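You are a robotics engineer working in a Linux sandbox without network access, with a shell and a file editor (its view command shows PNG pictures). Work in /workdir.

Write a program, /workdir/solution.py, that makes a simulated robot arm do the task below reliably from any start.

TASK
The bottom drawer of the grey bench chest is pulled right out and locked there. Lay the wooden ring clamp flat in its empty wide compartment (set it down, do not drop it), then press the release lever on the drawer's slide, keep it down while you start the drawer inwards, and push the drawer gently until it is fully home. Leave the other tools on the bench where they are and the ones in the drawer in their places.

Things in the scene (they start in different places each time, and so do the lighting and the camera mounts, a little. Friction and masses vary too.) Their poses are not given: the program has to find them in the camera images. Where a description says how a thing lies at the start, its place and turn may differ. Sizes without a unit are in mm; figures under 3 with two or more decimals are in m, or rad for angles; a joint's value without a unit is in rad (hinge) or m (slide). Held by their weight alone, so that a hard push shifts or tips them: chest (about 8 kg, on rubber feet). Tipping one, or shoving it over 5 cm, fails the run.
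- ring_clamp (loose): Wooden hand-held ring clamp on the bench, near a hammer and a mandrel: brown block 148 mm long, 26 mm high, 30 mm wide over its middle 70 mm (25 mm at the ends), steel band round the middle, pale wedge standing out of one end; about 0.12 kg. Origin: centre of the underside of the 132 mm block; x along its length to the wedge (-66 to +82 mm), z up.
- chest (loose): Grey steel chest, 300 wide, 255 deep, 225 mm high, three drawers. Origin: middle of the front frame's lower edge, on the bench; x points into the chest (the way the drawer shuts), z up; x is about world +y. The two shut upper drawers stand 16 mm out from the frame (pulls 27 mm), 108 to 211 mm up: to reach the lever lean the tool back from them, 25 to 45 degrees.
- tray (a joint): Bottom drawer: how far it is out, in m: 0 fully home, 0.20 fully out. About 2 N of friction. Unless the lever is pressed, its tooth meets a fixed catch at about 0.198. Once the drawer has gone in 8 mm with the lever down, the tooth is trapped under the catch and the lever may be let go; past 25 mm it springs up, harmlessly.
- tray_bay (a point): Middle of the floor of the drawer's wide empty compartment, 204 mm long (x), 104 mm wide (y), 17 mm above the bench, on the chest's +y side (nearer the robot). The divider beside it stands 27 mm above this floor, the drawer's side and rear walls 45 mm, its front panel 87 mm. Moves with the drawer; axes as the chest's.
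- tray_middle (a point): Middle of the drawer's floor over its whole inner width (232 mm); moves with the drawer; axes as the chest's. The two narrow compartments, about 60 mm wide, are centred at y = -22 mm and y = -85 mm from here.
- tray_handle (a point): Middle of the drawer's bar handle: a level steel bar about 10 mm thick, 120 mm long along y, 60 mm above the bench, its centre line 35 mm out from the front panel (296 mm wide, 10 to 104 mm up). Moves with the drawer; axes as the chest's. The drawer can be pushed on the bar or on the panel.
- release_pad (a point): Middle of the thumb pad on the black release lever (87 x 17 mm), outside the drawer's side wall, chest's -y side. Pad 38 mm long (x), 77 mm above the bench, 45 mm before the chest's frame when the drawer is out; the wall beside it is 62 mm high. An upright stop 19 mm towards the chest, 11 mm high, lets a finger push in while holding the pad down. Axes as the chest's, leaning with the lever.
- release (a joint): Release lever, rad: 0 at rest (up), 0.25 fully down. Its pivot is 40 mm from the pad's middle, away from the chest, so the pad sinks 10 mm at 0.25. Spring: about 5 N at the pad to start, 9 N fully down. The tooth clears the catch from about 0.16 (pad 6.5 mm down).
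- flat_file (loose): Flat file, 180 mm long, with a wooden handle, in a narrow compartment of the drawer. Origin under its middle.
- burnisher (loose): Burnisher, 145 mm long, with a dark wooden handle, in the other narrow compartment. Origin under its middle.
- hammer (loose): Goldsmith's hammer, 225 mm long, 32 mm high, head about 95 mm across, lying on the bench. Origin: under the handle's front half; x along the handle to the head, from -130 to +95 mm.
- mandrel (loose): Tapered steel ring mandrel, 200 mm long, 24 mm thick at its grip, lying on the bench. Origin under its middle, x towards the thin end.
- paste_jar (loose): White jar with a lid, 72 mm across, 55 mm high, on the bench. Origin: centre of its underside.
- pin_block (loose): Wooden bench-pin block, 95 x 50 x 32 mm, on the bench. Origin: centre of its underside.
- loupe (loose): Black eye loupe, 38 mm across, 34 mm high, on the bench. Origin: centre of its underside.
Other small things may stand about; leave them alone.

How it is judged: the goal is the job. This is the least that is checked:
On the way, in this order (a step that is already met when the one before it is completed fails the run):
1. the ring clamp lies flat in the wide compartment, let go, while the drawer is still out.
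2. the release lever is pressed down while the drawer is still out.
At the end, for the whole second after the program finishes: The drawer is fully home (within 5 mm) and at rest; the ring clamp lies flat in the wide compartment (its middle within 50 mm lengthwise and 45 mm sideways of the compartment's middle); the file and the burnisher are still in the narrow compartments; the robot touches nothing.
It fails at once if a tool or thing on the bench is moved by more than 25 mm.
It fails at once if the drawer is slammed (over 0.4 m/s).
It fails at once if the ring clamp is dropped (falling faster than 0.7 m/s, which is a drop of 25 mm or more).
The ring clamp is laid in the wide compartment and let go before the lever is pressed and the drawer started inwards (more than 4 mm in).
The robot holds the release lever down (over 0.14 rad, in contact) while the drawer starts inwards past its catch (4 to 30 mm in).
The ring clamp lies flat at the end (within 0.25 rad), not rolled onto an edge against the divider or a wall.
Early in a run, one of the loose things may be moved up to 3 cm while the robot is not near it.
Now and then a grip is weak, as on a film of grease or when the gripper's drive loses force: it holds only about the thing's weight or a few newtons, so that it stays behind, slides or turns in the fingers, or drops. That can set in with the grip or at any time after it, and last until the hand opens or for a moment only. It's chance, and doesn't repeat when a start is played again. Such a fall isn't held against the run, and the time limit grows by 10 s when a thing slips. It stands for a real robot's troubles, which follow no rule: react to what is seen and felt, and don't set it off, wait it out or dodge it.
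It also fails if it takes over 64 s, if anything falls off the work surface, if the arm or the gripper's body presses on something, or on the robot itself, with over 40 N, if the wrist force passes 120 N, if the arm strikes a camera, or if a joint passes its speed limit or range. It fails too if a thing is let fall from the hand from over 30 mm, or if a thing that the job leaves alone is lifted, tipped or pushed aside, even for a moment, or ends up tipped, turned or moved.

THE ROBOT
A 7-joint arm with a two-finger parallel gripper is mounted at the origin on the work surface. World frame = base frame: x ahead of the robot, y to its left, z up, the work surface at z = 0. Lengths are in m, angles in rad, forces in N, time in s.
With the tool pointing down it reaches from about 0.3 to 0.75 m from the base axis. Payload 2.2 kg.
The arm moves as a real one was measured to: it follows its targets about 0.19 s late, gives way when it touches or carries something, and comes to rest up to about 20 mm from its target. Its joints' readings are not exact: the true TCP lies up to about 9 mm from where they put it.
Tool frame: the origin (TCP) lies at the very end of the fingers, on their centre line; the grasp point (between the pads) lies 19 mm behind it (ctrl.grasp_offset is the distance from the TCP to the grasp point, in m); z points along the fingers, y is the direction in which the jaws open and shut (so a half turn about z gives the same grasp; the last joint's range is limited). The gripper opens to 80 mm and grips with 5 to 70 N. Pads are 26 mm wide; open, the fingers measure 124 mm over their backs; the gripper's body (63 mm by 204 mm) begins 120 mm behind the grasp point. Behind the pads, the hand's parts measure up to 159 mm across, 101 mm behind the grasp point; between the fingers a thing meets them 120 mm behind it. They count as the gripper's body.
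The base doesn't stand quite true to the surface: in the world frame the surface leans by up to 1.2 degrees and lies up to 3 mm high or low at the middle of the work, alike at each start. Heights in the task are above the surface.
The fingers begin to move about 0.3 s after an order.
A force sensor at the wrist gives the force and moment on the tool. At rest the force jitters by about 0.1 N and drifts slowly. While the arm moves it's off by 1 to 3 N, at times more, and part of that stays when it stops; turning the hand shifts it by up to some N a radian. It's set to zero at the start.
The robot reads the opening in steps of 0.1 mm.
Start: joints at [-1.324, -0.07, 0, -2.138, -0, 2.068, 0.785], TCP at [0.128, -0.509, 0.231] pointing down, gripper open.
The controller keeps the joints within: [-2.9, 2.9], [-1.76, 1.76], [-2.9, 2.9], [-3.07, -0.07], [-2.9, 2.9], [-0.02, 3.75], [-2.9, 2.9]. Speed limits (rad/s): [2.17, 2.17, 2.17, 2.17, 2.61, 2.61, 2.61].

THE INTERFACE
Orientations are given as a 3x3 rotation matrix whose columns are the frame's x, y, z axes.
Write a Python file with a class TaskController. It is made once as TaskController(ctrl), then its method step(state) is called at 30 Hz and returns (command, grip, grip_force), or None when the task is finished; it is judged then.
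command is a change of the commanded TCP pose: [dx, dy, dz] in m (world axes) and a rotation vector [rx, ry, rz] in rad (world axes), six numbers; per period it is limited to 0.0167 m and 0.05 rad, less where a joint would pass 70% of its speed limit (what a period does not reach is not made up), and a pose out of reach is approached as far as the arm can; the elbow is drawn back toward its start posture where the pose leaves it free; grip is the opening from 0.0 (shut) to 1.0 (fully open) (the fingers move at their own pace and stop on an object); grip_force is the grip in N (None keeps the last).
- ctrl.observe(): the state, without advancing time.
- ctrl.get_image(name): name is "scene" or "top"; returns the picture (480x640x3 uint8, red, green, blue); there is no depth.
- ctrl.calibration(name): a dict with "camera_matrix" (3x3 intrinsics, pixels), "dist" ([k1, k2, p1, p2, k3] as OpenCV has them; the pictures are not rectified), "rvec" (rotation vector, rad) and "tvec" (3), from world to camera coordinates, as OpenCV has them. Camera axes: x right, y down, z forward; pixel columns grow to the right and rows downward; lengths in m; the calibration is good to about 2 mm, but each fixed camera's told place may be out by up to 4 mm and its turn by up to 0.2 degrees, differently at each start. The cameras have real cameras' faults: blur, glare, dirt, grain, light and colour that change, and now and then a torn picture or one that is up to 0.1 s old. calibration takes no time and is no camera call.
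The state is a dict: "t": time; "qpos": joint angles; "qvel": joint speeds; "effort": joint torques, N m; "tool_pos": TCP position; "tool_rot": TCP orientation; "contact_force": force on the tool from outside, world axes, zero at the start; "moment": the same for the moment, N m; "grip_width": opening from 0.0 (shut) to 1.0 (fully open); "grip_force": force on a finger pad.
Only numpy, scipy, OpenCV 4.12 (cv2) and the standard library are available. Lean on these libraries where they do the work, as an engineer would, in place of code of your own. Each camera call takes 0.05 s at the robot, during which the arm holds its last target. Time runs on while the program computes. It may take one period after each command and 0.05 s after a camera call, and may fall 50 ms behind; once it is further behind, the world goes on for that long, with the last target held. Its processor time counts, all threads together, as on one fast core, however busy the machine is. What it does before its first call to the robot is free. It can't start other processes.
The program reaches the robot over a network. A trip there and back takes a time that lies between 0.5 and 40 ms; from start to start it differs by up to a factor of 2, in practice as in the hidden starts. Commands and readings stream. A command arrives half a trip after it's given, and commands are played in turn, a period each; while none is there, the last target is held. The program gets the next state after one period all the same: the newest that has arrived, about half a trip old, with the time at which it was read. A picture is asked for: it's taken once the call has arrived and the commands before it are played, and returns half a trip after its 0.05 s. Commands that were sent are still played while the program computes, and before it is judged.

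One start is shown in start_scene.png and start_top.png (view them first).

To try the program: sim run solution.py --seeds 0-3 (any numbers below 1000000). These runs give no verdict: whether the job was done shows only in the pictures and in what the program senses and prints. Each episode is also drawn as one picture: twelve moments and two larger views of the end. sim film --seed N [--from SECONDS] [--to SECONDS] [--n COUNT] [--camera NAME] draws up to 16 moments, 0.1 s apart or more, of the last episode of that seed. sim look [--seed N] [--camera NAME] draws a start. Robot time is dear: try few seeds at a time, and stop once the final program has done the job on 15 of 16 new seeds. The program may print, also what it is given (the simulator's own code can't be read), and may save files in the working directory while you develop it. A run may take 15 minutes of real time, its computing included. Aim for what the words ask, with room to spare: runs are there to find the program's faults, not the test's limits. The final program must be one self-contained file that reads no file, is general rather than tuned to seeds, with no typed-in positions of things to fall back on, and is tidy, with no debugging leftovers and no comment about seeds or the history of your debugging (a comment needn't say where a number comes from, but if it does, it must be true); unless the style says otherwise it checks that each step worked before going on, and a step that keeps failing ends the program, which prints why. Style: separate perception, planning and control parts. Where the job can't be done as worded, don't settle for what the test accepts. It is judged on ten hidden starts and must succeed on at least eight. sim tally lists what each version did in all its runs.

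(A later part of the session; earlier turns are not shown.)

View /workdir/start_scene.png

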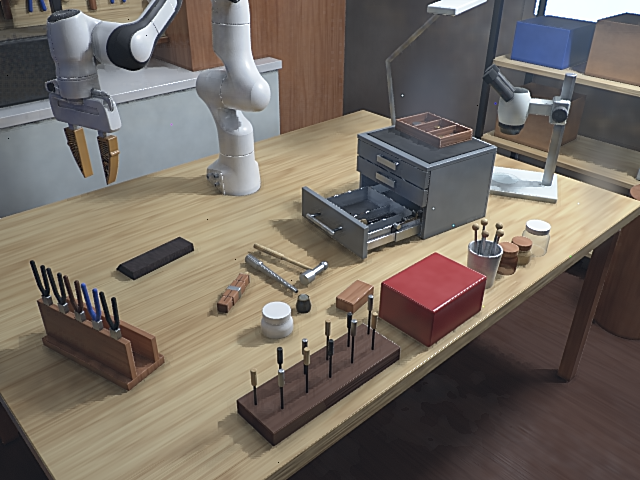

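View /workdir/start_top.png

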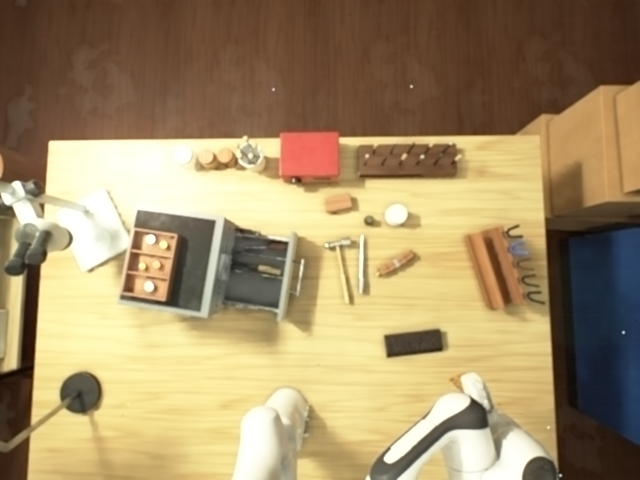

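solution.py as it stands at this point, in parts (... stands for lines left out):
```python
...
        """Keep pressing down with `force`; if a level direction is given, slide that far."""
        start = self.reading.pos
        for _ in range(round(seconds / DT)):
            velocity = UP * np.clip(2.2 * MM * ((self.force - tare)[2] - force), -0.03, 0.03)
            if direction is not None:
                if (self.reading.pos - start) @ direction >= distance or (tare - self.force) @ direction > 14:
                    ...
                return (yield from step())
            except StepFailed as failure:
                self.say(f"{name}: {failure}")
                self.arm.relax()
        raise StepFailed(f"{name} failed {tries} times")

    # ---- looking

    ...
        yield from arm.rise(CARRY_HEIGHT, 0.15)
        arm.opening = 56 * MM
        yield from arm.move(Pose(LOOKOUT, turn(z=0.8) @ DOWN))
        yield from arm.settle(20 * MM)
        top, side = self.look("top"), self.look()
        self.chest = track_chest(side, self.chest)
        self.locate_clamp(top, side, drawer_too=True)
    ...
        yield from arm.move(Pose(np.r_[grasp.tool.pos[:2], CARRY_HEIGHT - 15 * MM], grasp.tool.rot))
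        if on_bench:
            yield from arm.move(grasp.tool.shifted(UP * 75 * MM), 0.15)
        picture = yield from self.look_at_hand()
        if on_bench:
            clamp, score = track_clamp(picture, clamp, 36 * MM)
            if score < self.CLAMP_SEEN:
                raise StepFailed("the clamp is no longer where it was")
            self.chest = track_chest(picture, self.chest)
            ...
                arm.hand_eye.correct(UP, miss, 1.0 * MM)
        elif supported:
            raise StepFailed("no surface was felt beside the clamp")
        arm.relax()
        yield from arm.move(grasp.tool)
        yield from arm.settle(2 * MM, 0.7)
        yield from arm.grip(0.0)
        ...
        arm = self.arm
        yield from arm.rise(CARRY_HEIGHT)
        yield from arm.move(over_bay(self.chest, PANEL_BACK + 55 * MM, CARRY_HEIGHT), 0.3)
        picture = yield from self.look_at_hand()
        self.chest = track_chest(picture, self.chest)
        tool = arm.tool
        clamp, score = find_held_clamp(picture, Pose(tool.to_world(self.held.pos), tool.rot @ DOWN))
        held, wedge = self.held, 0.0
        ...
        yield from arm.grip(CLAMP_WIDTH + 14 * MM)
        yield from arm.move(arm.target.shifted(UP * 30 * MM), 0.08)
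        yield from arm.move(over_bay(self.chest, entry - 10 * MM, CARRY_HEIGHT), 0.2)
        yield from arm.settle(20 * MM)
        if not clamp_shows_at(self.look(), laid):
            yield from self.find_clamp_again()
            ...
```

```bash
cd /workdir; python3 - <<'E'
s=open('solution.py').read()
s=s.replace("np.clip(2.2 * MM * ((self.force - tare)[2] - force), -0.03, 0.03)","np.clip(4 * MM * ((self.force - tare)[2] - force), -0.03, 0.03)")
s=s.replace('''        picture = yield from self.look_at_hand()
        self.chest = track_chest(picture, self.chest)
        tool = arm.tool
''','''        yield from arm.settle(12 * MM)
        arm.hand_eye.moved_far()
        picture, tool = self.look(), arm.tool
        self.chest = track_chest(picture, self.chest)
''')
s=s.replace('''        yield from arm.settle(20 * MM)
        if not clamp_shows_at(self.look(), laid):''','''        if not clamp_shows_at((yield from self.look_at_hand()), laid):''')
s=s.replace('''        arm.relax()
        yield from arm.tick()
        arm.holding = False''','''        if abs(height) < 5 * MM:
            arm.hand_eye.correct(UP, -height, 1.5 * MM)
        arm.relax()
        yield from arm.tick()
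        arm.holding = False''')
open('solution.py','w').write(s)
E
cat solution.py devtail.py > dev.py; cat >> dev.py <<'E'
    def run(s):
        yield from s.survey();arm=s.arm;arm.opening=PRESS_OPENING
        yield from arm.move(leaning(s.chest,np.array([-.3,-.1,.16])))
        for dx in(-7,0,7):
            spot=PAD+[dx*MM,0,0]
            yield from arm.move(leaning(s.chest, spot + [-12 * MM, 0, 50 * MM]), 0.3)
            yield from s.look_at_hand()
            yield from arm.move(leaning(s.chest, spot + UP * 12 * MM), 0.1)
            yield from arm.settle(1.5*MM);tare=arm.tare()
            yield from arm.push(-UP,40*MM,.02,19,tare);s.look()
            if dx<7: arm.relax();yield from arm.move(arm.target.shifted(UP*.02),.06)
        yield from arm.bear_down(15.0, tare, 3.0, s.chest.rot[:, 0], 12 * MM)
        yield from arm.bear_down(15.0, tare, .3)
        s.inset=drawer_inset(s.look(), s.chest, -5 * MM, 45 * MM);print(s.inset)
        arm.relax();yield from arm.move(arm.target.shifted(UP * 50 * MM - s.chest.rot[:, 0] * 25 * MM), 0.15)
        try: yield from s.push_home()
        except StepFailed as e: print(e)
E
sim run dev.py --seeds 1; k=$(ls -t logs | head -1 | sed 's/.pkl//'); python3 lg.py $k 5 60 3 | awk '{print}' | cut -c1-150 | sed 's/rot \[[^]]*\]//' 
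```

```text
seed 1: ran (39.27 s, 0.27 s of it while the program computed)
  peaks (forces smoothed over 0.04 s; joint_speed as a share of its limit): {'wrist_N': 24.44, 'joint_speed': 0.38}
  printed:
    /workdir/logs/r218125349.pkl
    0.018173039829464728
     37.7 s  drawer home: 195.3 mm in by touch, 198.1 mm by sight
seed 1 drawn, picture: /workdir/pics/film_16_1.png
1 run
5.01 [-240.7 -109.4  158.3] err [-78.1   5.5   8.1] trim [ 0.1 -0.1  1.9]  F [ 2.5  3.6  2. ] w11.0 0 [ 0.  0.  0.]
5.11 [-212.1 -114.8  152.9] err [-78.4   3.5   6.7] trim [ 0.1 -0.1  1.9]  F [ 3.2  2.9  1.4] w11.0 0 [ 0.  0.  0.]
5.21 [-180.6 -119.4  148. ] err [-73.5   1.9   5.6] trim [ 0.1 -0.1  1.9]  F [ 3.7  2.7  1.1] w11.0 0 [ 0.  0.  0.]
5.31 [-148.9 -122.9  144. ] err [-64.7   1.1   4.7] trim [ 0.1 -0.1  1.9]  F [ 4.   3.4  1.4] w11.0 0 [ 0.  0.  0.]
5.41 [-119.5 -125.3  140.4] err [-52.7   0.8   3.6] trim [ 0.1 -0.1  1.9]  F [ 3.9  3.6  0.6] w11.0 0 [ 0.  0.  0.]
5.51 [ -94.  -126.7  137.2] err [-37.5   0.5   1.9] trim [ 0.1 -0.1  1.9]  F [ 4.4  3.   1.6] w11.0 0 [ 0.  0.  0.]
5.61 [ -73.9 -127.6  134.4] err [-19.4  -0.1  -0.7] trim [ 0.1  0.1  2.2]  F [ 5.1  3.1  1.1] w11.0 0 [ 0.  0.  0.]
5.71 [ -60.3 -127.9  132.1] err [-5.9 -0.4 -2.9] trim [ 0.3  0.4  3. ]  F [ 4.7  3.4  0.6] w11.0 0 [ 0.  0.  0.]
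5.81 [ -54.1 -127.8  131.1] err [ 0.3 -0.3 -4. ] trim [-0.1  0.6  4.1]  F [ 4.4  3.2  1.1] w11.0 0 [ 0.  0.  0.]
5.91 [ -53.3 -128.   131.4] err [ 1.1 -0.5 -3.7] trim [-0.8  0.7  5.1]  F [ 4.   3.3  1.1] w11.0 0 [ 0.  0.  0.]
6.01 [ -54.  -128.4  132.5] err [ 0.5 -0.9 -2.6] trim [-1.1  1.   5.8]  F [ 3.8  3.4  1.4] w11.0 0 [ 0.  0.  0.]
6.11 [ -54.9 -128.5  133.9] err [-0.5 -1.  -1.2] trim [-1.1  1.2  6.3]  F [ 4.   3.1  1.3] w11.0 0 [ 0.  0.  0.]
6.21 [ -55.9 -128.3  135.2] err [-1.4 -0.8  0.1] trim [-0.9  1.4  6.3]  F [ 3.8  3.3  1.6] w11.0 0 [ 0.  0.  0.]
6.31 [ -56.5 -127.9  136.1] err [-2.  -0.4  1.1] trim [-0.4  1.5  6.1]  F [ 3.8  3.3  1.4] w11.0 0 [ 0.  0.  0.]
6.41 [ -56.7 -127.4  136.7] err [-2.3  0.1  1.6] trim [ 0.1  1.6  5.8]  F [ 3.9  3.3  1.6] w11.0 0 [ 0.  0.  0.]
6.51 [ -56.7 -126.9  136.8] err [-2.3  0.6  1.8] trim [ 0.7  1.5  5.3]  F [ 3.7  3.   1.4] w11.0 0 [ 0.  0.  0.]
6.86 [ -52.6 -127.6  138.1] err [-1.2  1.1  1.7] trim [ 1.1  1.2  5. ]  F [ 4.1  2.9  1.4] w11.0 0 [ 0.9  2.8  2.6]
6.96 [ -52.4 -127.6  138. ] err [-2.3  1.   7.3] trim [ 1.3  0.9  4.9]  F [ 4.   3.   1.5] w11.0 0 [ 0.9  2.8  2.6]
7.06 [ -52.4 -127.8  137.5] err [-4.2  0.5 15.4] trim [ 1.6  0.7  4.3]  F [ 3.6  2.8  1.6] w11.0 0 [ 0.9  2.8  2.6]
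7.16 [ -52.1 -127.6  135.2] err [-6.1  0.4 22.6] trim [ 1.8  0.4  4.4]  F [ 4.1  3.1  1.8] w11.0 0 [ 0.9  2.8  2.6]
7.26 [ -50.8 -126.4  130.4] err [-6.8  1.3 26.4] trim [ 2.  -0.   4.4]  F [ 3.3  3.2  1.7] w11.0 0 [ 0.9  2.8  2.6]
7.36 [ -48.4 -124.9  123.3] err [-5.7  2.6 25. ] trim [ 2.1 -0.8  4.4]  F [ 3.7  3.9  2.1] w11.0 0 [ 0.9  2.8  2.6]
7.46 [ -45.4 -123.9  114.9] err [-3.   3.6 17.9] trim [ 1.9 -1.8  4.3]  F [ 3.9  3.1  1.9] w11.0 0 [ 0.9  2.8  2.6]
7.56 [ -43.  -123.4  107.1] err [-0.6  4.1 10. ] trim [ 1.6 -2.8  3.7]  F [ 3.9  3.3  1. ] w11.0 0 [ 0.9  2.8  2.6]
7.66 [ -41.9 -123.   101.6] err [ 0.5  4.5  4.6] trim [ 1.5 -3.9  2.6]  F [ 3.7  3.2  1.1] w11.0 0 [ 0.9  2.8  2.6]
7.76 [ -42.2 -122.7   99.1] err [ 0.2  4.8  2.1] trim [ 1.3 -5.1  2.1]  F [ 3.5  2.9  1.7] w11.0 0 [ 0.9  2.8  2.6]
7.86 [ -43.2 -122.8   98.5] err [-0.7  4.7  1.4] trim [ 1.4 -6.3  1.8]  F [ 3.8  3.   1.4] w11.0 0 [ 0.9  2.8  2.6]
7.96 [ -43.9 -123.2   98.5] err [-1.5  4.3  1.5] trim [ 1.7 -7.4  1.4]  F [ 3.7  2.9  1.6] w11.0 0 [ 0.9  2.8  2.6]
8.06 [ -44.2 -124.    98.6] err [-1.8  3.5  1.6] trim [ 2.1 -8.3  1.1]  F [ 4.   3.2  1.7] w11.0 0 [ 0.9  2.8  2.6]
8.16 [ -44.  -125.1   98.6] err [-1.6  2.4  1.5] trim [ 2.6 -9.   0.7]  F [ 3.8  2.8  1.6] w11.0 0 [ 0.9  2.8  2.6]
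8.26 [ -43.5 -126.2   98.3] err [-1.1  1.3  1.2] trim [ 2.9 -9.4  0.3]  F [ 3.8  3.2  1.6] w11.0 0 [ 0.9  2.8  2.6]
8.36 [ -42.9 -127.    97.8] err [-0.5  0.5  0.7] trim [ 3.  -9.6  0.1]  F [ 3.7  3.2  1.5] w11.0 0 [ 0.9  2.8  2.6]
8.46 [ -42.5 -127.7   97.2] err [-0.1 -0.2  0.2] trim [ 3.1 -9.6  0. ]  F [ 3.8  3.2  1.4] w11.0 0 [ 0.9  2.8  2.6]
8.56 [ -42.2 -128.2   96.7] err [ 0.2 -0.7 -0.3] trim [ 3.1 -9.5  0.1]  F [ 3.8  3.3  1.5] w11.0 0 [ 0.9  2.8  2.6]
8.66 [ -42.2 -128.5   96.4] err [ 0.3 -1.  -0. ] trim [ 3.  -9.3  0.2]  F [ 3.8  3.3  1.5] w11.0 0 [ 0.9  2.8  2.6]
8.76 [ -42.2 -128.7   96.2] err [ 0.2 -1.2  1.8] trim [ 2.9 -9.   0.2]  F [ 3.8  3.2  1.6] w11.0 0 [ 0.9  2.8  2.6]
8.86 [ -42.4 -128.7   96.1] err [ 0.1 -1.3  3.7] trim [ 2.9 -8.7  0.2]  F [ 3.7  3.3  1.7] w11.0 0 [ 0.9  2.8  2.6]
8.96 [ -42.5 -128.5   95.3] err [ 0.  -1.1  4.9] trim [ 2.9 -8.4  0.2]  F [ 3.9  3.4  1.5] w11.0 0 [ 0.9  2.8  2.6]
9.06 [ -42.4 -128.    93.8] err [ 0.1 -0.6  5.5] trim [ 2.9 -8.2  0.2]  F [ 3.7  2.9  1.4] w11.0 0 [ 0.9  2.8  2.6]
9.16 [ -42.4 -127.5   91.9] err [ 0.2 -0.1  5.6] trim [ 2.9 -8.1  0.2]  F [ 3.6  3.1  1.8] w11.0 0 [ 0.9  2.8  2.6]
9.26 [ -42.4 -127.2   89.8] err [ 0.2  0.2  5.4] trim [ 2.8 -8.2  0.2]  F [ 3.9  3.   1.6] w11.0 0 [ 0.9  2.8  2.6]
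9.36 [ -42.4 -127.1   87.7] err [ 0.2  0.3  5.3] trim [ 2.8 -8.3  0.2]  F [ 3.7  3.2  1.5] w11.0 0 [ 0.9  2.8  2.6]
9.46 [ -42.4 -127.1   85.7] err [ 0.2  0.3  5.3] trim [ 2.8 -8.4  0.2]  F [ 3.8  3.1  1.7] w11.0 0 [ 0.9  2.8  2.6]
9.56 [ -42.2 -127.2   84.6] err [ 0.5  0.2  6.2] trim [ 2.7 -8.4  0.2]  F [ 3.4  3.2  3.7] w11.0 1 [ 0.9  2.8  2.6]
9.66 [ -42.3 -127.3   84.5] err [ 0.4  0.   8.1] trim [ 2.6 -8.5  0.2]  F [ 3.4  3.7  4. ] w11.0 1 [ 0.9  2.8  2.6]
9.76 [ -42.3 -127.3   84.3] err [ 0.4  0.   9.9] trim [ 2.5 -8.5  0.2]  F [ 3.4  3.7  4.8] w11.0 2 [ 0.9  2.8  2.6]
9.86 [ -42.2 -127.3   83.8] err [  0.5   0.   11.4] trim [ 2.4 -8.5  0.2]  F [ 3.3  4.   5.4] w11.0 2 [ 0.9  2.8  2.6]
9.96 [ -42.1 -127.3   83.1] err [ 0.7 -0.  12.8] trim [ 2.3 -8.5  0.2]  F [ 3.4  4.2  5.5] w11.0 2 [ 0.9  2.8  2.6]
10.06 [ -41.8 -127.3   82.1] err [ 1.  -0.  13.7] trim [ 2.1 -8.5  0.2]  F [ 3.4  4.   6.4] w11.0 2 [ 0.9  2.8  2.6]
10.16 [ -41.6 -127.4   81.5] err [ 1.1 -0.2 15.1] trim [ 1.9 -8.6  0.2]  F [ 2.8  4.7  8.1] w11.0 3 [ 0.9  2.8  2.6]
10.26 [ -41.7 -127.5   81.4] err [ 1.1 -0.2 17. ] trim [ 1.7 -8.5  0.2]  F [ 3.   4.7  8.4] w11.0 3 [ 0.9  2.8  2.6]
10.36 [ -41.7 -127.4   81. ] err [ 1.1 -0.1 18.7] trim [ 1.5 -8.5  0.2]  F [ 2.9  4.5  8.7] w11.0 3 [ 0.9  2.8  2.6]
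10.46 [ -41.8 -127.4   80.2] err [ 1.  -0.1 19.8] trim [ 1.3 -8.5  0.2]  F [ 3.1  4.5  9.1] w11.0 4 [ 0.9  2.8  2.6]
10.56 [ -41.8 -127.4   79.1] err [ 1.1 -0.2 20.7] trim [ 1.1 -8.5  0.2]  F [  2.7   5.1  10.5] w11.0 5 [ 0.9  2.8  2.6]
10.66 [ -41.8 -127.5   78.8] err [ 1.  -0.3 22.5] trim [ 0.8 -8.5  0.2]  F [  2.8   5.7  11.5] w11.0 5 [ 0.9  2.8  2.6]
10.76 [ -41.8 -127.5   78.7] err [ 1.1 -0.3 24.3] trim [ 0.6 -8.4  0.2]  F [  2.7   5.7  11.9] w11.0 5 [ 0.9  2.8  2.6]
10.86 [ -41.8 -127.5   78.5] err [ 1.1 -0.3 26.1] trim [ 0.4 -8.4  0.2]  F [  2.7   5.6  12.9] w11.0 6 [ 0.9  2.8  2.6]
10.96 [ -41.8 -127.5   78.3] err [ 1.1 -0.3 27.9] trim [ 0.2 -8.4  0.2]  F [  2.6   5.9  13.9] w11.0 6 [ 0.9  2.8  2.6]
11.06 [ -41.8 -127.5   78.1] err [ 1.1 -0.4 29.7] trim [ 0.  -8.3  0.2]  F [  2.5   6.2  14.7] w11.0 7 [ 0.9  2.8  2.6]
11.16 [ -41.8 -127.5   77.8] err [ 1.2 -0.4 31.4] trim [-0.2 -8.3  0.2]  F [  2.3   6.3  15.5] w11.0 7 [ 0.9  2.8  2.6]
11.26 [ -41.8 -127.5   77.6] err [ 1.2 -0.4 33.2] trim [-0.4 -8.3  0.2]  F [  2.1   6.6  16.6] w11.0 7 [ 0.9  2.8  2.6]
11.36 [ -41.8 -127.5   77.4] err [ 1.2 -0.4 35. ] trim [-0.6 -8.2  0.2]  F [  2.    6.8  17.5] w11.0 8 [ 0.9  2.8  2.6]
11.46 [ -41.8 -127.6   77.2] err [ 1.2 -0.5 36.8] trim [-0.8 -8.2  0.2]  F [  1.9   7.1  18.4] w11.0 8 [ 0.9  2.8  2.6]
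11.56 [ -41.8 -127.6   77. ] err [ 1.3 -0.5 38.6] trim [-1.  -8.1  0.2]  F [  1.7   7.3  19.3] w11.0 9 [ 0.9  2.8  2.6]
11.66 [ -41.8 -127.6   76.7] err [ 1.3 -0.5 40.3] trim [-1.2 -8.1  0.2]  F [  1.6   7.4  20. ] w11.0 9 [ 0.9  2.8  2.6]
11.76 [ -41.8 -127.6   76.4] err [ 1.3 -0.5 42.1] trim [-1.4 -8.   0.2]  F [  1.7   7.5  20.6] w11.0 9 [ 0.9  2.8  2.6]
12.10 [ -38.3 -128.1   70.4] err [ 3.4 -0.5 -7.8] trim [-2.  -7.9  1.2]  F [  2.1   9.6  21.9] w11.0 10 [ 0.9  2.8  2.6]
12.20 [ -38.5 -128.5   71.3] err [  3.2  -0.9 -11.4] trim [-2.8 -7.7  2.7]  F [  4.1   9.4  15.3] w11.0 7 [ 0.9  2.8  2.6]
12.30 [ -38.2 -130.5   76.3] err [  3.4  -2.8 -11.9] trim [-3.7 -7.2  3.7]  F [ 4.   5.5  6.6] w11.0 3 [ 0.9  2.8  2.6]
12.40 [ -39.4 -133.3   82.5] err [  2.2  -5.6 -10.7] trim [-4.4 -6.   3.9]  F [ 3.6  2.9  2. ] w11.0 0 [ 0.9  2.8  2.6]
12.50 [ -41.7 -135.4   86.8] err [-0.1 -7.7 -9.3] trim [-4.6 -4.2  3.9]  F [ 4.   3.5  2. ] w11.0 0 [ 0.9  2.8  2.6]
12.60 [ -43.7 -137.1   90.5] err [-1.9 -9.4 -7.9] trim [-4.3 -2.3  4.1]  F [ 4.   3.2  1.7] w11.0 0 [ 0.9  2.8  2.6]
12.70 [ -45.  -138.5   93.8] err [ -1.7 -10.9 -13.8] trim [-3.6 -0.3  4.6]  F [ 3.8  3.3  2.1] w11.0 0 [ 0.9  2.8  2.6]
12.80 [ -45.2 -138.5   96.6] err [ -0.1 -11.  -23.2] trim [-2.8  1.6  4.6]  F [ 3.8  3.2  1.1] w11.0 0 [ 0.9  2.8  2.6]
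12.90 [ -45.1 -137.1  101.4] err [  1.7  -9.6 -29.1] trim [-2.1  3.5  4.7]  F [ 4.   2.3  0.7] w11.0 0 [ 0.9  2.8  2.6]
13.00 [ -45.4 -135.2  110. ] err [  2.   -7.7 -25.1] trim [-1.6  5.5  4.8]  F [ 3.2  3.3  1.3] w11.0 0 [ 0.9  2.8  2.6]
13.10 [ -46.1 -133.6  121.5] err [  1.3  -6.1 -13.6] trim [-1.4  7.1  4.8]  F [ 4.3  3.4  1.5] w11.0 0 [ 0.9  2.8  2.6]
13.20 [ -46.9 -132.7  132.1] err [ 0.6 -5.2 -3. ] trim [-1.4  8.4  5.1]  F [ 3.9  3.3  2.7] w11.0 0 [ 0.9  2.8  2.6]
13.30 [ -47.2 -131.8  137.8] err [ 0.2 -4.3  2.8] trim [-1.4  9.6  4.4]  F [ 4.2  2.8  2.3] w11.0 0 [ 0.9  2.8  2.6]
13.40 [ -47.3 -130.1  138.7] err [ 0.2 -2.6  3.6] trim [-1.4 10.4  3.3]  F [ 3.6  3.1  1.9] w11.0 0 [ 0.9  2.8  2.6]
13.50 [ -47.4 -128.2  137. ] err [-0.  -0.7  2. ] trim [-1.4 10.8  2.6]  F [ 4.   3.1  1.6] w11.0 0 [ 0.9  2.8  2.6]
13.60 [ -47.8 -126.3  135.2] err [-0.3  1.2  0.2] trim [-1.4 10.6  2.4]  F [ 3.6  3.2  1.2] w11.0 0 [ 0.9  2.8  2.6]
13.70 [ -48.1 -125.1  134.2] err [-0.6  2.4 -0.9] trim [-1.2 10.1  2.5]  F [ 3.8  3.2  1.1] w11.0 0 [ 0.9  2.8  2.6]
13.80 [ -48.3 -124.5  133.9] err [-0.8  3.  -1.1] trim [-1.1  9.4  2.8]  F [ 3.8  2.9  1.3] w11.0 0 [ 0.9  2.8  2.6]
14.15 [ -47.4 -123.9  135.3] err [-1.2  3.6  0.1] trim [-0.8  8.6  3.1]  F [ 4.   2.9  1.2] w11.0 0 [ 0.9  3.7  4. ]
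14.25 [ -47.4 -123.8  135.3] err [-2.8  3.7  5.6] trim [-0.6  7.7  3.4]  F [ 4.   3.   1.3] w11.0 0 [ 0.9  3.7  4. ]
14.35 [ -47.3 -123.8  135.3] err [-5.   3.7 13.9] trim [-0.3  6.7  3.2]  F [ 3.8  3.   1.4] w11.0 0 [ 0.9  3.7  4. ]
14.45 [ -46.7 -123.6  134.7] err [-7.   4.  22.6] trim [-0.1  5.8  3.2]  F [ 4.   3.3  1.7] w11.0 0 [ 0.9  3.7  4. ]
14.55 [ -44.5 -122.1  131.6] err [-7.2  5.4 27.8] trim [-0.1  4.6  3.2]  F [ 3.9  3.1  1.9] w11.0 0 [ 0.9  3.7  4. ]
14.65 [ -41.3 -120.   125.1] err [-5.5  7.5 26.9] trim [-0.5  2.9  3.1]  F [ 3.6  3.2  2.1] w11.0 0 [ 0.9  3.7  4. ]
14.75 [ -38.5 -119.3  116.1] err [-3.1  8.2 19. ] trim [-1.   0.9  2.9]  F [ 3.7  2.8  1.2] w11.0 0 [ 0.9  3.7  4. ]
14.85 [ -36.5 -119.1  107.1] err [-1.   8.4 10.1] trim [-1.3 -1.1  2.3]  F [ 4.1  2.9  1.6] w11.0 0 [ 0.9  3.7  4. ]
14.95 [ -35.6 -119.1  101. ] err [-0.1  8.4  3.9] trim [-1.3 -3.1  1.3]  F [ 3.8  3.4  0.8] w11.0 0 [ 0.9  3.7  4. ]
15.05 [ -35.8 -119.9   98.7] err [-0.4  7.6  1.7] trim [-1.3 -5.   0.9]  F [ 3.8  3.2  1.2] w11.0 0 [ 0.9  3.7  4. ]
15.15 [ -36.4 -121.8   98.7] err [-1.   5.7  1.7] trim [-1.2 -6.6  0.6]  F [ 3.4  3.2  1.5] w11.0 0 [ 0.9  3.7  4. ]
15.25 [ -36.9 -123.9   99.4] err [-1.5  3.6  2.3] trim [-0.8 -7.7  0.1]  F [ 3.8  3.   1.2] w11.0 0 [ 0.9  3.7  4. ]
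15.35 [ -37.3 -125.6   99.7] err [-1.9  1.9  2.7] trim [-0.4 -8.3 -0.5]  F [ 3.6  2.8  1.5] w11.0 0 [ 0.9  3.7  4. ]
15.45 [ -37.5 -126.9   99.4] err [-2.   0.6  2.3] trim [ 0.1 -8.5 -1.1]  F [ 3.6  3.   1.6] w11.0 0 [ 0.9  3.7  4. ]
15.55 [ -37.4 -127.7   98.5] err [-1.9 -0.2  1.5] trim [ 0.6 -8.5 -1.6]  F [ 3.8  3.1  1.4] w11.0 0 [ 0.9  3.7  4. ]
15.65 [ -37.1 -128.    97.5] err [-1.7 -0.5  0.4] trim [ 1.  -8.4 -1.8]  F [ 3.7  3.3  1.2] w11.0 0 [ 0.9  3.7  4. ]
15.75 [ -36.9 -128.2   96.5] err [-1.4 -0.7 -0.5] trim [ 1.4 -8.3 -1.7]  F [ 4.   3.3  1.2] w11.0 0 [ 0.9  3.7  4. ]
15.85 [ -36.7 -128.4   96. ] err [-1.3 -0.9 -1.1] trim [ 1.7 -8.1 -1.5]  F [ 3.9  3.3  1.4] w11.0 0 [ 0.9  3.7  4. ]
15.95 [ -36.6 -128.5   95.7] err [-1.2 -1.  -0.6] trim [ 2.  -7.8 -1.3]  F [ 3.8  3.4  1.4] w11.0 0 [ 0.9  3.7  4. ]
16.05 [ -36.6 -128.6   95.7] err [-1.2 -1.1  1.4] trim [ 2.3 -7.6 -1.3]  F [ 3.8  3.4  1.4] w11.0 0 [ 0.9  3.7  4. ]
16.15 [ -36.7 -128.8   95.6] err [-1.2 -1.3  3.3] trim [ 2.6 -7.3 -1.3]  F [ 3.8  3.3  1.5] w11.0 0 [ 0.9  3.7  4. ]
16.25 [ -36.9 -129.    94.9] err [-1.4 -1.5  4.5] trim [ 3.  -6.9 -1.3]  F [ 3.9  3.4  1.5] w11.0 0 [ 0.9  3.7  4. ]
16.35 [ -37.  -129.1   93.2] err [-1.4 -1.6  4.8] trim [ 3.3 -6.5 -1.3]  F [ 3.7  3.4  1.5] w11.0 0 [ 0.9  3.7  4. ]
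16.45 [ -37.  -129.    90.9] err [-1.4 -1.6  4.5] trim [ 3.7 -6.1 -1.3]  F [ 3.8  3.1  1.5] w11.0 0 [ 0.9  3.7  4. ]
16.55 [ -36.9 -129.    88.6] err [-1.3 -1.6  4.2] trim [ 4.1 -5.7 -1.3]  F [ 3.9  3.3  1.4] w11.0 0 [ 0.9  3.7  4. ]
16.65 [ -36.7 -129.1   86.4] err [-1.1 -1.7  4. ] trim [ 4.4 -5.3 -1.3]  F [ 3.9  3.2  1.6] w11.0 0 [ 0.9  3.7  4. ]
16.75 [ -36.4 -129.1   84.4] err [-0.8 -1.7  4. ] trim [ 4.6 -4.9 -1.3]  F [ 3.9  3.3  1.7] w11.0 0 [ 0.9  3.7  4. ]
16.85 [ -36.2 -128.9   82.3] err [-0.6 -1.6  3.9] trim [ 4.8 -4.5 -1.3]  F [ 3.8  3.   1.4] w11.0 0 [ 0.9  3.7  4. ]
16.95 [ -36.  -128.8   80.5] err [-0.4 -1.4  4.1] trim [ 4.9 -4.1 -1.3]  F [ 3.5  3.2  2.7] w11.0 1 [ 0.9  3.7  4. ]
17.05 [ -35.8 -129.1   80. ] err [-0.2 -1.7  5.6] trim [ 5.  -3.7 -1.3]  F [ 2.9  3.5  3.8] w11.0 1 [ 0.9  3.7  4. ]
17.15 [ -35.7 -129.1   79.7] err [ 0.  -1.8  7.3] trim [ 5.  -3.3 -1.3]  F [ 2.9  3.4  4.3] w11.0 1 [ 0.9  3.7  4. ]
17.25 [ -35.7 -129.1   79.3] err [ 0.  -1.8  8.9] trim [ 5.  -2.9 -1.3]  F [ 2.5  3.7  5.3] w11.0 2 [ 0.9  3.7  4. ]
17.35 [ -35.6 -129.1   79. ] err [ 0.2 -1.8 10.6] trim [ 5.  -2.4 -1.3]  F [ 2.1  3.8  6. ] w11.0 2 [ 0.9  3.7  4. ]
17.45 [ -35.5 -129.1   78.7] err [ 0.2 -1.8 12.3] trim [ 5.  -2.  -1.3]  F [ 2.1  3.8  6.9] w11.0 2 [ 0.9  3.7  4. ]
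17.55 [ -35.5 -129.    78.1] err [ 0.3 -1.7 13.7] trim [ 4.9 -1.6 -1.3]  F [ 2.3  3.6  6.9] w11.0 3 [ 0.9  3.7  4. ]
17.65 [ -35.4 -129.    77.2] err [ 0.4 -1.7 14.8] trim [ 4.9 -1.2 -1.3]  F [ 2.3  3.6  7.4] w11.0 3 [ 0.9  3.7  4. ]
17.75 [ -35.2 -128.9   76.1] err [ 0.6 -1.7 15.7] trim [ 4.8 -0.8 -1.3]  F [ 2.7  3.4  7.9] w11.0 3 [ 0.9  3.7  4. ]
17.85 [ -35.1 -128.9   74.9] err [ 0.8 -1.6 16.5] trim [ 4.7 -0.4 -1.3]  F [ 2.9  3.   8.3] w11.0 3 [ 0.9  3.7  4. ]
17.95 [ -35.  -128.8   73.8] err [ 0.9 -1.6 17.4] trim [ 4.5 -0.  -1.3]  F [ 2.9  3.1  8.5] w11.0 3 [ 0.9  3.7  4. ]
18.05 [ -34.8 -128.9   73. ] err [ 1.1 -1.7 18.6] trim [ 4.3  0.4 -1.3]  F [  2.1   3.6  10.6] w11.0 4 [ 0.9  3.7  4. ]
18.15 [ -34.8 -128.9   73. ] err [ 1.1 -1.7 20.6] trim [ 4.1  0.8 -1.2]  F [  1.9   3.8  10.8] w11.0 4 [ 0.9  3.7  4. ]
18.25 [ -34.8 -128.9   72.8] err [ 1.1 -1.7 22.4] trim [ 3.9  1.2 -1.2]  F [  1.7   3.7  12. ] w11.0 5 [ 0.9  3.7  4. ]
< truncated lines 135-193 >
....0 2 [ 0.7  3.1  3.3]
24.74 [ -27.8 -129.1   77.2] err [ 1.  -1.8 11.5] trim [ 4.8 -4.2 -0.1]  F [ 2.7  4.   5.8] w11.0 2 [ 0.7  3.1  3.3]
24.84 [ -27.7 -129.1   76.1] err [ 1.1 -1.8 12.4] trim [ 4.5 -3.7 -0.1]  F [ 2.7  4.1  6.2] w11.0 2 [ 0.7  3.1  3.3]
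24.94 [ -27.6 -129.1   74.8] err [ 1.3 -1.8 13.1] trim [ 4.3 -3.3 -0.1]  F [ 2.9  3.7  6.3] w11.0 2 [ 0.7  3.1  3.3]
25.04 [ -27.5 -129.1   73.5] err [ 1.3 -1.8 13.8] trim [ 4.  -2.9 -0.1]  F [ 2.9  3.7  7. ] w11.0 2 [ 0.7  3.1  3.3]
25.14 [ -27.5 -129.1   72.3] err [ 1.4 -1.8 14.6] trim [ 3.7 -2.4 -0.1]  F [ 3.1  3.4  7.4] w11.0 3 [ 0.7  3.1  3.3]
25.24 [ -27.4 -129.    71.3] err [ 1.5 -1.8 15.6] trim [ 3.4 -2.  -0.1]  F [ 3.   3.7  8.6] w11.0 3 [ 0.7  3.1  3.3]
25.34 [ -27.5 -129.1   71.1] err [ 1.4 -1.9 17.4] trim [ 3.  -1.6 -0.1]  F [ 3.2  4.1  9.4] w11.0 4 [ 0.7  3.1  3.3]
25.44 [ -27.5 -129.    71. ] err [ 1.4 -1.8 19.3] trim [ 2.7 -1.1 -0.1]  F [  3.1   3.8  10.1] w11.0 4 [ 0.7  3.1  3.3]
25.54 [ -27.5 -128.9   70.8] err [ 1.4 -1.8 21. ] trim [ 2.4 -0.7 -0.1]  F [  3.    4.7  10.7] w11.0 5 [ 0.7  3.1  3.3]
25.64 [ -27.6 -128.7   70.6] err [ 1.4 -1.6 22.9] trim [ 2.1 -0.4 -0. ]  F [  3.    4.1  11.7] w11.0 6 [ 0.7  3.1  3.3]
25.74 [ -27.6 -128.7   70.4] err [ 1.4 -1.5 24.7] trim [ 1.9 -0.  -0. ]  F [  2.9   4.   12.6] w11.0 6 [ 0.7  3.1  3.3]
25.84 [ -27.6 -128.7   70.3] err [ 1.4 -1.5 26.6] trim [ 1.6  0.3 -0. ]  F [  2.9   4.2  13.6] w11.1 6 [ 0.7  3.1  3.3]
25.94 [ -27.6 -128.7   70.2] err [ 1.4 -1.5 28.5] trim [ 1.3  0.7 -0. ]  F [  2.9   4.4  14.6] w11.1 7 [ 0.7  3.1  3.3]
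26.04 [ -27.7 -128.6   70.1] err [ 1.4 -1.5 30.4] trim [ 1.  1. -0.]  F [  2.7   4.4  15.4] w11.1 7 [ 0.7  3.1  3.3]
26.14 [ -27.7 -128.5   69.9] err [ 1.4 -1.4 32.2] trim [ 0.8  1.3 -0. ]  F [  2.5   4.6  16.3] w11.1 8 [ 0.7  3.1  3.3]
26.24 [ -27.7 -128.5   69.8] err [ 1.4 -1.4 34.1] trim [ 0.5  1.6 -0. ]  F [  2.6   4.6  17. ] w11.1 8 [ 0.7  3.1  3.3]
26.34 [ -27.7 -128.5   69.7] err [ 1.4 -1.4 35.9] trim [ 0.2  1.9 -0. ]  F [  2.6   4.6  18. ] w11.1 9 [ 0.7  3.1  3.3]
26.44 [ -27.7 -128.4   69.6] err [ 1.4 -1.4 37.8] trim [-0.   2.2 -0. ]  F [  2.4   4.8  18.9] w11.1 9 [ 0.7  3.1  3.3]
26.54 [ -27.7 -128.4   69.4] err [ 1.4 -1.4 39.7] trim [-0.3  2.5 -0. ]  F [  2.3   5.   19.8] w11.1 10 [ 0.7  3.1  3.3]
26.64 [ -27.7 -128.4   69.3] err [ 0.8 -1.4 40.4] trim [-0.4  2.7  0. ]  F [  2.2   5.1  20.8] w11.1 10 [ 0.7  3.1  3.3]
26.99 [ -27.8 -128.4   69.2] err [-1.3 -1.4 38.1] trim [-0.4  3.   0. ]  F [  2.2   5.3  21.8] w11.1 11 [ 0.7  3.1  3.3]
27.09 [ -27.6 -128.4   69.2] err [-3.2 -1.4 36. ] trim [-0.4  3.3  0. ]  F [  1.5   5.6  21.6] w11.1 11 [ 0.7  3.1  3.3]
27.19 [ -27.  -128.5   69.4] err [-4.6 -1.4 34.3] trim [-0.4  3.6  0. ]  F [  1.4   5.6  20.4] w11.1 10 [ 0.7  3.1  3.3]
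27.29 [ -25.6 -128.4   69.4] err [-5.2 -1.4 32.8] trim [-0.4  3.8  0. ]  F [  1.5   5.6  19.6] w11.1 10 [ 0.7  3.1  3.3]
27.39 [ -23.8 -128.4   69.5] err [-5.4 -1.4 31.7] trim [-0.4  4.1  0. ]  F [  1.9   5.5  19.2] w11.1 10 [ 0.7  3.1  3.3]
27.49 [ -21.9 -128.4   69.5] err [-5.5 -1.3 30.8] trim [-0.4  4.4 -0. ]  F [  1.6   5.5  18.7] w11.1 10 [ 0.7  3.1  3.3]
27.59 [ -20.  -128.4   69.5] err [-5.6 -1.3 30. ] trim [-0.4  4.7 -0. ]  F [  1.7   5.2  18.3] w11.1 9 [ 0.7  3.1  3.3]
27.69 [ -18.2 -128.4   69.5] err [-5.8 -1.3 29.2] trim [-0.4  5.  -0. ]  F [  1.5   5.2  18.4] w11.1 9 [ 0.7  3.1  3.3]
27.79 [ -16.4 -128.5   69.5] err [-6.  -1.3 28.5] trim [-0.4  5.3 -0. ]  F [  1.6   5.5  18.6] w11.1 9 [ 0.7  3.1  3.3]
27.89 [ -14.4 -128.5   69.5] err [-1.4 -1.4 27.7] trim [-0.   5.6 -0. ]  F [  1.7   5.2  17.9] w11.1 9 [ 0.7  3.1  3.3]
27.99 [ -12.3 -128.6   69.6] err [ 0.6 -1.5 27.1] trim [ 0.3  5.9 -0. ]  F [  1.1   5.4  17.9] w11.1 10 [ 0.7  3.1  3.3]
28.09 [ -12.2 -128.6   69.7] err [ 0.8 -1.4 26.7] trim [ 0.3  6.2 -0. ]  F [  1.7   4.8  17. ] w11.1 10 [ 0.7  3.1  3.3]
28.43 [ -12.1 -128.6   69.7] err [ 1.  -0.  -1.9] trim [ 0.2  6.3 -0. ]  F [  1.5   4.6  16.4] w11.1 10 [ 0.7  3.1  3.3]
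28.53 [ -12.1 -128.7   69.9] err [  5.2  -0.  -10.2] trim [ 0.2  6.3  0. ]  F [  1.8   4.5  14.4] w11.1 9 [ 0.7  3.1  3.3]
28.63 [ -12.4 -129.4   73. ] err [ 10.9  -0.7 -19.4] trim [-0.   6.5 -0. ]  F [ 3.   4.4  5.5] w11.0 3 [ 0.7  3.1  3.3]
28.73 [ -13.5 -130.    78.2] err [ 16.2  -1.1 -27.2] trim [-0.5  6.8 -0.3]  F [ 4.4  4.2  2.1] w11.0 1 [ 0.7  3.1  3.3]
28.83 [ -18.  -130.7   82.9] err [ 16.6  -1.8 -32.6] trim [-0.8  7.2 -0.4]  F [ 4.3  2.7  0.8] w11.0 0 [ 0.7  3.1  3.3]
28.93 [ -23.9 -130.6   90.3] err [ 12.8  -1.7 -29.4] trim [-0.6  7.7 -0.3]  F [ 3.6  3.2 -0.1] w11.0 1 [ 0.7  3.1  3.3]
29.03 [ -30.9 -129.8   99.3] err [ 11.2  -1.7 -20.9] trim [ 0.  8.  0.]  F [ 2.8  2.6  0.1] w11.0 1 [ 0.7  3.1  3.3]
29.13 [ -35.9 -128.9  108. ] err [ 21.2  -3.  -13.6] trim [ 1.1  8.1  1.1]  F [ 3.6  3.   1.9] w11.0 0 [ 0.7  3.1  3.3]
29.23 [ -39.2 -127.8  114.1] err [39.9 -5.1 -9.6] trim [ 1.5  7.9  2.4]  F [ 4.6  3.3  1.6] w11.0 0 [ 0.7  3.1  3.3]
29.33 [ -46.5 -125.4  116.7] err [59.4 -6.7 -9.5] trim [ 1.5  7.8  2.7]  F [ 4.8  3.4  1.6] w11.0 0 [ 0.7  3.1  3.3]
29.43 [ -62.  -121.6  118. ] err [ 73.   -7.1 -10.9] trim [ 1.5  7.8  2.7]  F [ 5.7  2.8  1.3] w11.0 0 [ 0.7  3.1  3.3]
29.53 [ -86.3 -117.6  119.8] err [ 77.8  -7.4 -11.7] trim [ 1.5  7.8  2.7]  F [ 4.7  2.6  0.9] w11.0 0 [ 0.7  3.1  3.3]
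29.63 [-116.5 -113.   122.7] err [ 74.4  -6.8 -11.4] trim [ 1.5  7.8  2.7]  F [ 3.9  1.7  1. ] w11.0 0 [ 0.7  3.1  3.3]
29.73 [-148.5 -107.4  126.9] err [64.4 -4.4 -9.2] trim [ 1.5  7.8  2.7]  F [ 4.5  2.6  1.3] w11.0 0 [ 0.7  3.1  3.3]
29.83 [-178.5 -101.4  132.1] err [49.4 -0.6 -5.5] trim [ 1.5  7.8  2.7]  F [ 3.3  3.1  1.7] w11.0 0 [ 0.7  3.1  3.3]
29.93 [-203.7  -96.4  136.8] err [29.7  3.6 -1.2] trim [ 1.5  7.8  2.7]  F [ 2.7  3.1  1.5] w11.0 0 [ 0.7  3.1  3.3]
30.03 [-222.1  -93.2  139.9] err [ 10.8   6.8   6. ] trim [ 1.3  6.5  2.2]  F [ 2.7  3.1  1.7] w11.0 0 [ 0.7  3.1  3.3]
30.13 [-232.   -92.2  140.8] err [-0.5  7.8 17.4] trim [ 1.3  4.5  1.2]  F [ 3.   3.2  1.6] w11.0 0 [ 0.7  3.1  3.3]
30.23 [-234.3  -92.9  138.7] err [-4.6  7.1 29.2] trim [ 2.4  2.5  0.6]  F [ 3.9  3.   2.3] w11.0 0 [ 0.7  3.1  3.3]
30.33 [-232.3  -92.5  132.6] err [-4.5  7.5 37.5] trim [ 3.   0.6  0.6]  F [ 3.5  2.7  2.6] w11.0 0 [ 0.7  3.1  3.3]
30.43 [-228.6  -91.4  122. ] err [-2.3  8.6 38.9] trim [ 2.7 -1.3  0.5]  F [ 3.6  2.4  2.2] w11.0 0 [ 0.7  3.1  3.3]
30.53 [-225.3  -92.   107.7] err [  0.1   8.   31.1] trim [ 1.9 -3.3  0.4]  F [ 3.4  3.1  1.5] w11.0 0 [ 0.7  3.1  3.3]
30.63 [-222.8  -93.3   92.7] err [  2.6   6.7  16.7] trim [ 0.8 -5.1  0.3]  F [ 3.6  2.8  1.4] w11.0 0 [ 0.7  3.1  3.3]
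30.73 [-221.3  -94.9   81.1] err [ 4.1  5.1  5. ] trim [-0.3 -6.5  0.1]  F [ 4.3  3.3  0.5] w11.0 0 [ 0.7  3.1  3.3]
30.83 [-221.4  -96.7   75.3] err [ 4.   3.3 -0.8] trim [-1.4 -7.5  0.4]  F [ 3.5  3.1  0.8] w11.0 0 [ 0.7  3.1  3.3]
30.93 [-222.8  -99.2   74.4] err [ 2.6  0.8 -1.7] trim [-2.3 -7.9  1.1]  F [ 3.5  2.8  0.9] w11.0 0 [ 0.7  3.1  3.3]
31.03 [-224.3 -101.6   75.7] err [ 1.  -1.6 -0.3] trim [-2.7 -7.7  1.4]  F [ 3.6  3.3  1.4] w11.0 0 [ 0.7  3.1  3.3]
31.13 [-225.4 -103.4   77.1] err [-0.  -3.4  1.1] trim [-2.7 -7.   1.2]  F [ 3.7  3.   1.5] w11.0 0 [ 0.7  3.1  3.3]
31.23 [-225.8 -104.1   77.7] err [-3.  -4.1  1.7] trim [-2.7 -6.   0.9]  F [ 3.8  3.2  1.7] w11.0 0 [ 0.7  3.1  3.3]
31.33 [-225.7 -104.1   77.8] err [-7.  -4.1  1.8] trim [-2.7 -4.9  0.5]  F [ 3.7  3.3  1.4] w11.0 0 [ 0.7  3.1  3.3]
31.43 [-225.3 -104.7   78.1] err [-10.5  -4.7   2.1] trim [-2.7 -3.8 -0. ]  F [ 3.4  3.3  1.9] w11.0 0 [ 0.7  3.1  3.3]
31.53 [-223.4 -105.5   77.9] err [-12.6  -5.5   1.8] trim [-2.7 -2.5 -0.5]  F [ 3.5  3.   1.5] w11.0 0 [ 0.7  3.1  3.3]
31.63 [-220.1 -105.7   76.4] err [-13.3  -5.7   0.4] trim [-2.7 -1.1 -0.8]  F [ 3.7  2.8  1.5] w11.0 0 [ 0.7  3.1  3.3]
31.73 [-216.1 -105.4   74.2] err [-13.4  -5.4  -1.9] trim [-2.7  0.3 -0.5]  F [ 3.5  3.5  1.9] w11.0 0 [ 0.7  3.1  3.3]
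31.83 [-214.2 -105.4   72.1] err [-15.4  -5.4  -4. ] trim [-2.7  1.6  0.3]  F [ 1.4  3.2  2.8] w11.0 1 [ 0.7  3.1  3.3]
31.93 [-213.7 -105.2   71.5] err [-19.   -5.2  -4.6] trim [-2.7  3.   1.5]  F [ 0.7  2.7  3. ] w11.0 2 [ 0.7  3.1  3.3]
32.03 [-212.7 -105.    72. ] err [-22.   -5.   -4.1] trim [-2.7  4.2  2.5]  F [ 0.4  2.1  2. ] w11.0 2 [ 0.7  3.1  3.3]
32.13 [-208.6 -103.1   72.4] err [-21.9  -3.1  -3.6] trim [-2.7  5.3  3.5]  F [ 2.5  3.   1.2] w11.0 1 [ 0.7  3.1  3.3]
32.23 [-204.1 -102.    72.4] err [-21.4  -2.   -3.6] trim [-2.7  5.8  4.4]  F [ 1.8  2.4  1.5] w11.0 1 [ 0.7  3.1  3.3]
32.33 [-200.3 -100.3   72.7] err [-24.3  -0.3  -3.4] trim [-2.7  6.1  5.3]  F [ 1.9  2.1  1.4] w11.0 1 [ 0.7  3.1  3.3]
32.43 [-197.   -98.9   73.1] err [-29.    1.1  -2.9] trim [-2.7  5.9  6. ]  F [ 1.9  2.4  1. ] w11.0 1 [ 0.7  3.1  3.3]
32.53 [-193.2  -98.3   73.6] err [-33.1   1.7  -2.5] trim [-2.7  5.5  6.7]  F [ 0.8  2.3  0.4] w11.0 1 [ 0.7  3.1  3.3]
32.63 [-187.6  -98.1   73.9] err [-35.5   1.9  -2.1] trim [-2.7  5.   7.3]  F [ 0.8  2.3  0.3] w11.0 1 [ 0.7  3.1  3.3]
32.73 [-180.3  -97.9   74.2] err [-36.2   2.1  -1.9] trim [-2.7  4.5  7.7]  F [ 0.7  2.5  0.5] w11.0 1 [ 0.7  3.1  3.3]
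32.83 [-171.9  -97.9   74.4] err [-35.9   2.1  -1.7] trim [-2.7  4.   8.2]  F [ 0.9  2.6  0.4] w11.0 1 [ 0.7  3.1  3.3]
32.93 [-163.1  -97.9   74.6] err [-35.    2.1  -1.5] trim [-2.7  3.4  8.6]  F [ 1.6  2.9  0.7] w11.0 1 [ 0.7  3.1  3.3]
33.03 [-154.2  -98.    74.9] err [-34.2   2.   -1.2] trim [-2.7  2.9  8.9]  F [ 1.7  3.4  0.3] w11.0 1 [ 0.7  3.1  3.3]
33.13 [-145.7  -98.1   75.2] err [-33.6   1.9  -0.9] trim [-2.7  2.4  9.1]  F [ 1.2  3.2  0. ] w11.0 1 [ 0.7  3.1  3.3]
33.23 [-137.4  -98.2   75.5] err [-33.4   1.8  -0.6] trim [-2.7  2.   9.3]  F [ 1.2  3.2  0.7] w11.0 1 [ 0.7  3.1  3.3]
33.33 [-129.4  -98.3   75.7] err [-33.4   1.7  -0.4] trim [-2.7  1.5  9.4]  F [ 1.   3.1  0.4] w11.0 1 [ 0.7  3.1  3.3]
33.43 [-121.5  -98.5   75.8] err [-33.5   1.5  -0.2] trim [-2.7  1.1  9.5]  F [ 1.8  3.7  0.3] w11.0 1 [ 0.7  3.1  3.3]
33.53 [-113.6  -98.6   75.8] err [-33.5   1.4  -0.2] trim [-2.7  0.8  9.5]  F [ 1.7  4.3  0.2] w11.0 1 [ 0.7  3.1  3.3]
33.63 [-105.5  -98.7   75.9] err [-33.4   1.3  -0.2] trim [-2.7  0.5  9.6]  F [ 1.1  3.4  0.7] w11.0 1 [ 0.7  3.1  3.3]
33.73 [-97.4 -98.9  75.9] err [-33.3   1.1  -0.1] trim [-2.7  0.2  9.6]  F [ 1.5  3.9  0.2] w11.0 1 [ 0.7  3.1  3.3]
33.83 [-89.2 -99.1  76. ] err [-33.1   0.9  -0. ] trim [-2.7 -0.1  9.6]  F [ 1.3  3.4  0.2] w11.0 1 [ 0.7  3.1  3.3]
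33.93 [-81.  -99.3  76.2] err [-33.    0.7   0.1] trim [-2.7 -0.3  9.6]  F [ 1.1  4.   0.7] w11.0 1 [ 0.7  3.1  3.3]
34.03 [-72.9 -99.5  76.3] err [-32.9   0.5   0.2] trim [-2.7 -0.4  9.6]  F [ 1.   3.9  0.1] w11.0 1 [ 0.7  3.1  3.3]
34.13 [-64.8 -99.6  76.3] err [-31.1   0.4   0.2] trim [-2.7 -0.5  9.5]  F [ 1.2  3.9  0.2] w11.0 1 [ 0.7  3.1  3.3]
34.23 [-56.8 -99.7  76.3] err [-26.    0.3   0.2] trim [-2.7 -0.6  9.4]  F [ 0.9  4.1  0.6] w11.0 1 [ 0.7  3.1  3.3]
34.33 [-49.1 -99.7  76.3] err [-21.4   0.3   0.2] trim [-2.7 -0.7  9.4]  F [ 1.7  3.9  0.6] w11.0 1 [ 0.7  3.1  3.3]
34.43 [-43.3 -99.9  76.5] err [-18.6   0.1   0.5] trim [-2.7 -0.7  9.3]  F [ 2.1  3.5  0.5] w11.0 1 [ 0.7  3.1  3.3]
34.53 [ -39.6 -100.    76.7] err [-17.9  -0.    0.7] trim [-2.7 -0.7  9.1]  F [ 2.2  3.3  0.7] w11.0 1 [ 0.7  3.1  3.3]
34.63 [ -37.3 -100.    76.7] err [-18.6  -0.    0.7] trim [-2.7 -0.7  9. ]  F [ 1.7  3.6  1.2] w11.0 1 [ 0.7  3.1  3.3]
34.73 [ -35.4 -100.1   76.6] err [-19.7  -0.1   0.6] trim [-2.7 -0.7  8.8]  F [ 1.3  3.7  0.6] w11.0 1 [ 0.7  3.1  3.3]
34.83 [ -33.2 -100.1   76.6] err [-20.4  -0.1   0.5] trim [-2.7 -0.7  8.7]  F [ 1.2  3.7  0.8] w11.0 1 [ 0.7  3.1  3.3]
34.93 [ -31.3 -100.3   76.3] err [-21.6  -0.3   0.2] trim [-2.7 -0.6  8.6]  F [-2.1  4.7  2.1] w11.0 3 [ 0.7  3.1  3.3]
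35.03 [ -31.4 -100.1   76.5] err [-24.7  -0.1   0.4] trim [-2.7 -0.6  8.5]  F [-1.5  4.3  1.5] w11.0 2 [ 0.7  3.1  3.3]
35.13 [ -31.  -100.2   76.4] err [-27.3  -0.2   0.4] trim [-2.7 -0.5  8.4]  F [-3.   4.7  2.1] w11.0 3 [ 0.7  3.1  3.3]
35.23 [ -30.8 -100.2   76.5] err [-30.1  -0.2   0.4] trim [-2.7 -0.4  8.3]  F [-4.2  5.2  2.5] w11.0 4 [ 0.7  3.1  3.3]
35.33 [ -30.6 -100.2   76.5] err [-32.9  -0.2   0.4] trim [-2.7 -0.4  8.2]  F [-5.5  5.2  2.7] w11.0 5 [ 0.7  3.1  3.3]
35.43 [ -30.3 -100.3   76.5] err [-35.6  -0.3   0.4] trim [-2.7 -0.3  8.1]  F [-6.7  5.7  3.1] w11.0 5 [ 0.7  3.1  3.3]
35.53 [ -30.1 -100.3   76.5] err [ 2.2 -0.   0. ] trim [-2.7 -0.3  8. ]  F [-8.1  5.8  3.3] w11.0 6 [ 0.7  3.1  3.3]
35.63 [ -30.3 -100.3   76.5] err [ 9.9 -0.1  0. ] trim [-2.8 -0.3  8. ]  F [-6.8  5.7  3.1] w11.0 6 [ 0.7  3.1  3.3]
35.73 [ -34.7 -100.3   76. ] err [13.5 -0.1 -0.5] trim [-2.8 -0.2  8.1]  F [ 4.1  3.2  1.4] w11.0 0 [ 0.7  3.1  3.3]
35.83 [-40.7 -99.4  76. ] err [10.   0.8 -0.9] trim [-2.8 -0.4  8.3]  F [ 4.7  3.1  1.2] w11.0 0 [ 0.7  3.1  3.3]
35.93 [-48.4 -99.1  76.9] err [ 8.4  1.2 -5.5] trim [-2.8 -0.7  8.3]  F [ 3.7  3.   1.9] w11.0 0 [ 0.7  3.1  3.3]
36.03 [-54.9 -99.1  78.4] err [ 13.6   1.2 -14.5] trim [-2.7 -1.   8.6]  F [ 3.7  3.5  1.2] w11.0 0 [ 0.7  3.1  3.3]
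36.13 [-59.5 -99.8  81.4] err [ 24.3   0.7 -25.2] trim [-2.2 -1.2  9.2]  F [ 4.   3.3  1. ] w11.0 0 [ 0.7  3.1  3.3]
36.23 [ -65.2 -101.8   87.6] err [ 35.2  -1.2 -33.8] trim [-2.  -1.2  9.3]  F [ 4.4  3.1  0.6] w11.0 0 [ 0.7  3.1  3.3]
36.33 [ -75.3 -104.3   98.5] err [ 40.9  -3.7 -37.2] trim [-2.  -1.2  9.3]  F [ 4.2  2.9  0.3] w11.0 0 [ 0.7  3.1  3.3]
36.43 [ -90.6 -106.1  113.2] err [ 38.7  -5.4 -34.3] trim [-2.  -1.2  9.3]  F [ 3.3  2.8  0.9] w11.0 0 [ 0.7  3.1  3.3]
36.53 [-108.3 -107.1  129.6] err [ 29.3  -6.3 -25.3] trim [-2.  -1.2  9.3]  F [ 4.   2.8  1.6] w11.0 0 [ 0.7  3.1  3.3]
36.63 [-124.8 -107.3  144.9] err [ 14.5  -6.5 -11.6] trim [-2.1 -0.6  9.3]  F [ 3.2  3.6  2. ] w11.0 0 [ 0.7  3.1  3.3]
36.73 [-137.1 -107.3  156.3] err [ 2.3 -6.5 -0.2] trim [-2.3  1.   9.1]  F [ 2.9  3.2  2.3] w11.0 0 [ 0.7  3.1  3.3]
36.83 [-143.  -107.2  161.8] err [-3.6 -6.4  5.4] trim [-1.5  2.6  7.8]  F [ 2.4  3.6  2.1] w11.0 0 [ 0.7  3.1  3.3]
36.93 [-143.6 -106.3  162.3] err [-4.2 -5.5  5.8] trim [-0.2  4.1  6.1]  F [ 3.8  3.2  1.4] w11.0 0 [ 0.7  3.1  3.3]
37.03 [-143.2 -105.2  161.7] err [-3.8 -4.4  5.2] trim [ 0.9  5.3  4.6]  F [ 3.4  3.3  1.7] w11.0 0 [ 0.7  3.1  3.3]
37.13 [-142.4 -104.4  160.9] err [-3.  -3.6  4.4] trim [ 1.8  6.3  3.4]  F [ 3.6  3.1  1.4] w11.0 0 [ 0.7  3.1  3.3]
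37.23 [-141.  -103.1  159.8] err [-1.6 -2.3  3.3] trim [ 2.4  7.   2.5]  F [ 3.5  3.3  1.5] w11.0 0 [ 0.7  3.1  3.3]
37.33 [-139.6 -101.7  158.5] err [-0.2 -0.9  2. ] trim [ 2.5  7.3  1.8]  F [ 4.   3.2  1.5] w11.0 0 [ 0.7  3.1  3.3]
37.43 [-138.5 -100.5  157.4] err [ 0.9  0.3  0.9] trim [ 2.4  7.3  1.5]  F [ 3.9  2.9  1.7] w11.0 0 [ 0.7  3.1  3.3]
37.53 [-137.9  -99.6  156.6] err [ 1.5  1.2  0.1] trim [ 2.1  7.1  1.4]  F [ 3.7  2.9  1.5] w11.0 0 [ 0.7  3.1  3.3]
37.63 [-137.7  -99.2  156.2] err [ 1.6  1.6 -0.3] trim [ 1.7  6.7  1.5]  F [ 3.8  3.   1.5] w11.0 0 [ 0.7  3.1  3.3]
```

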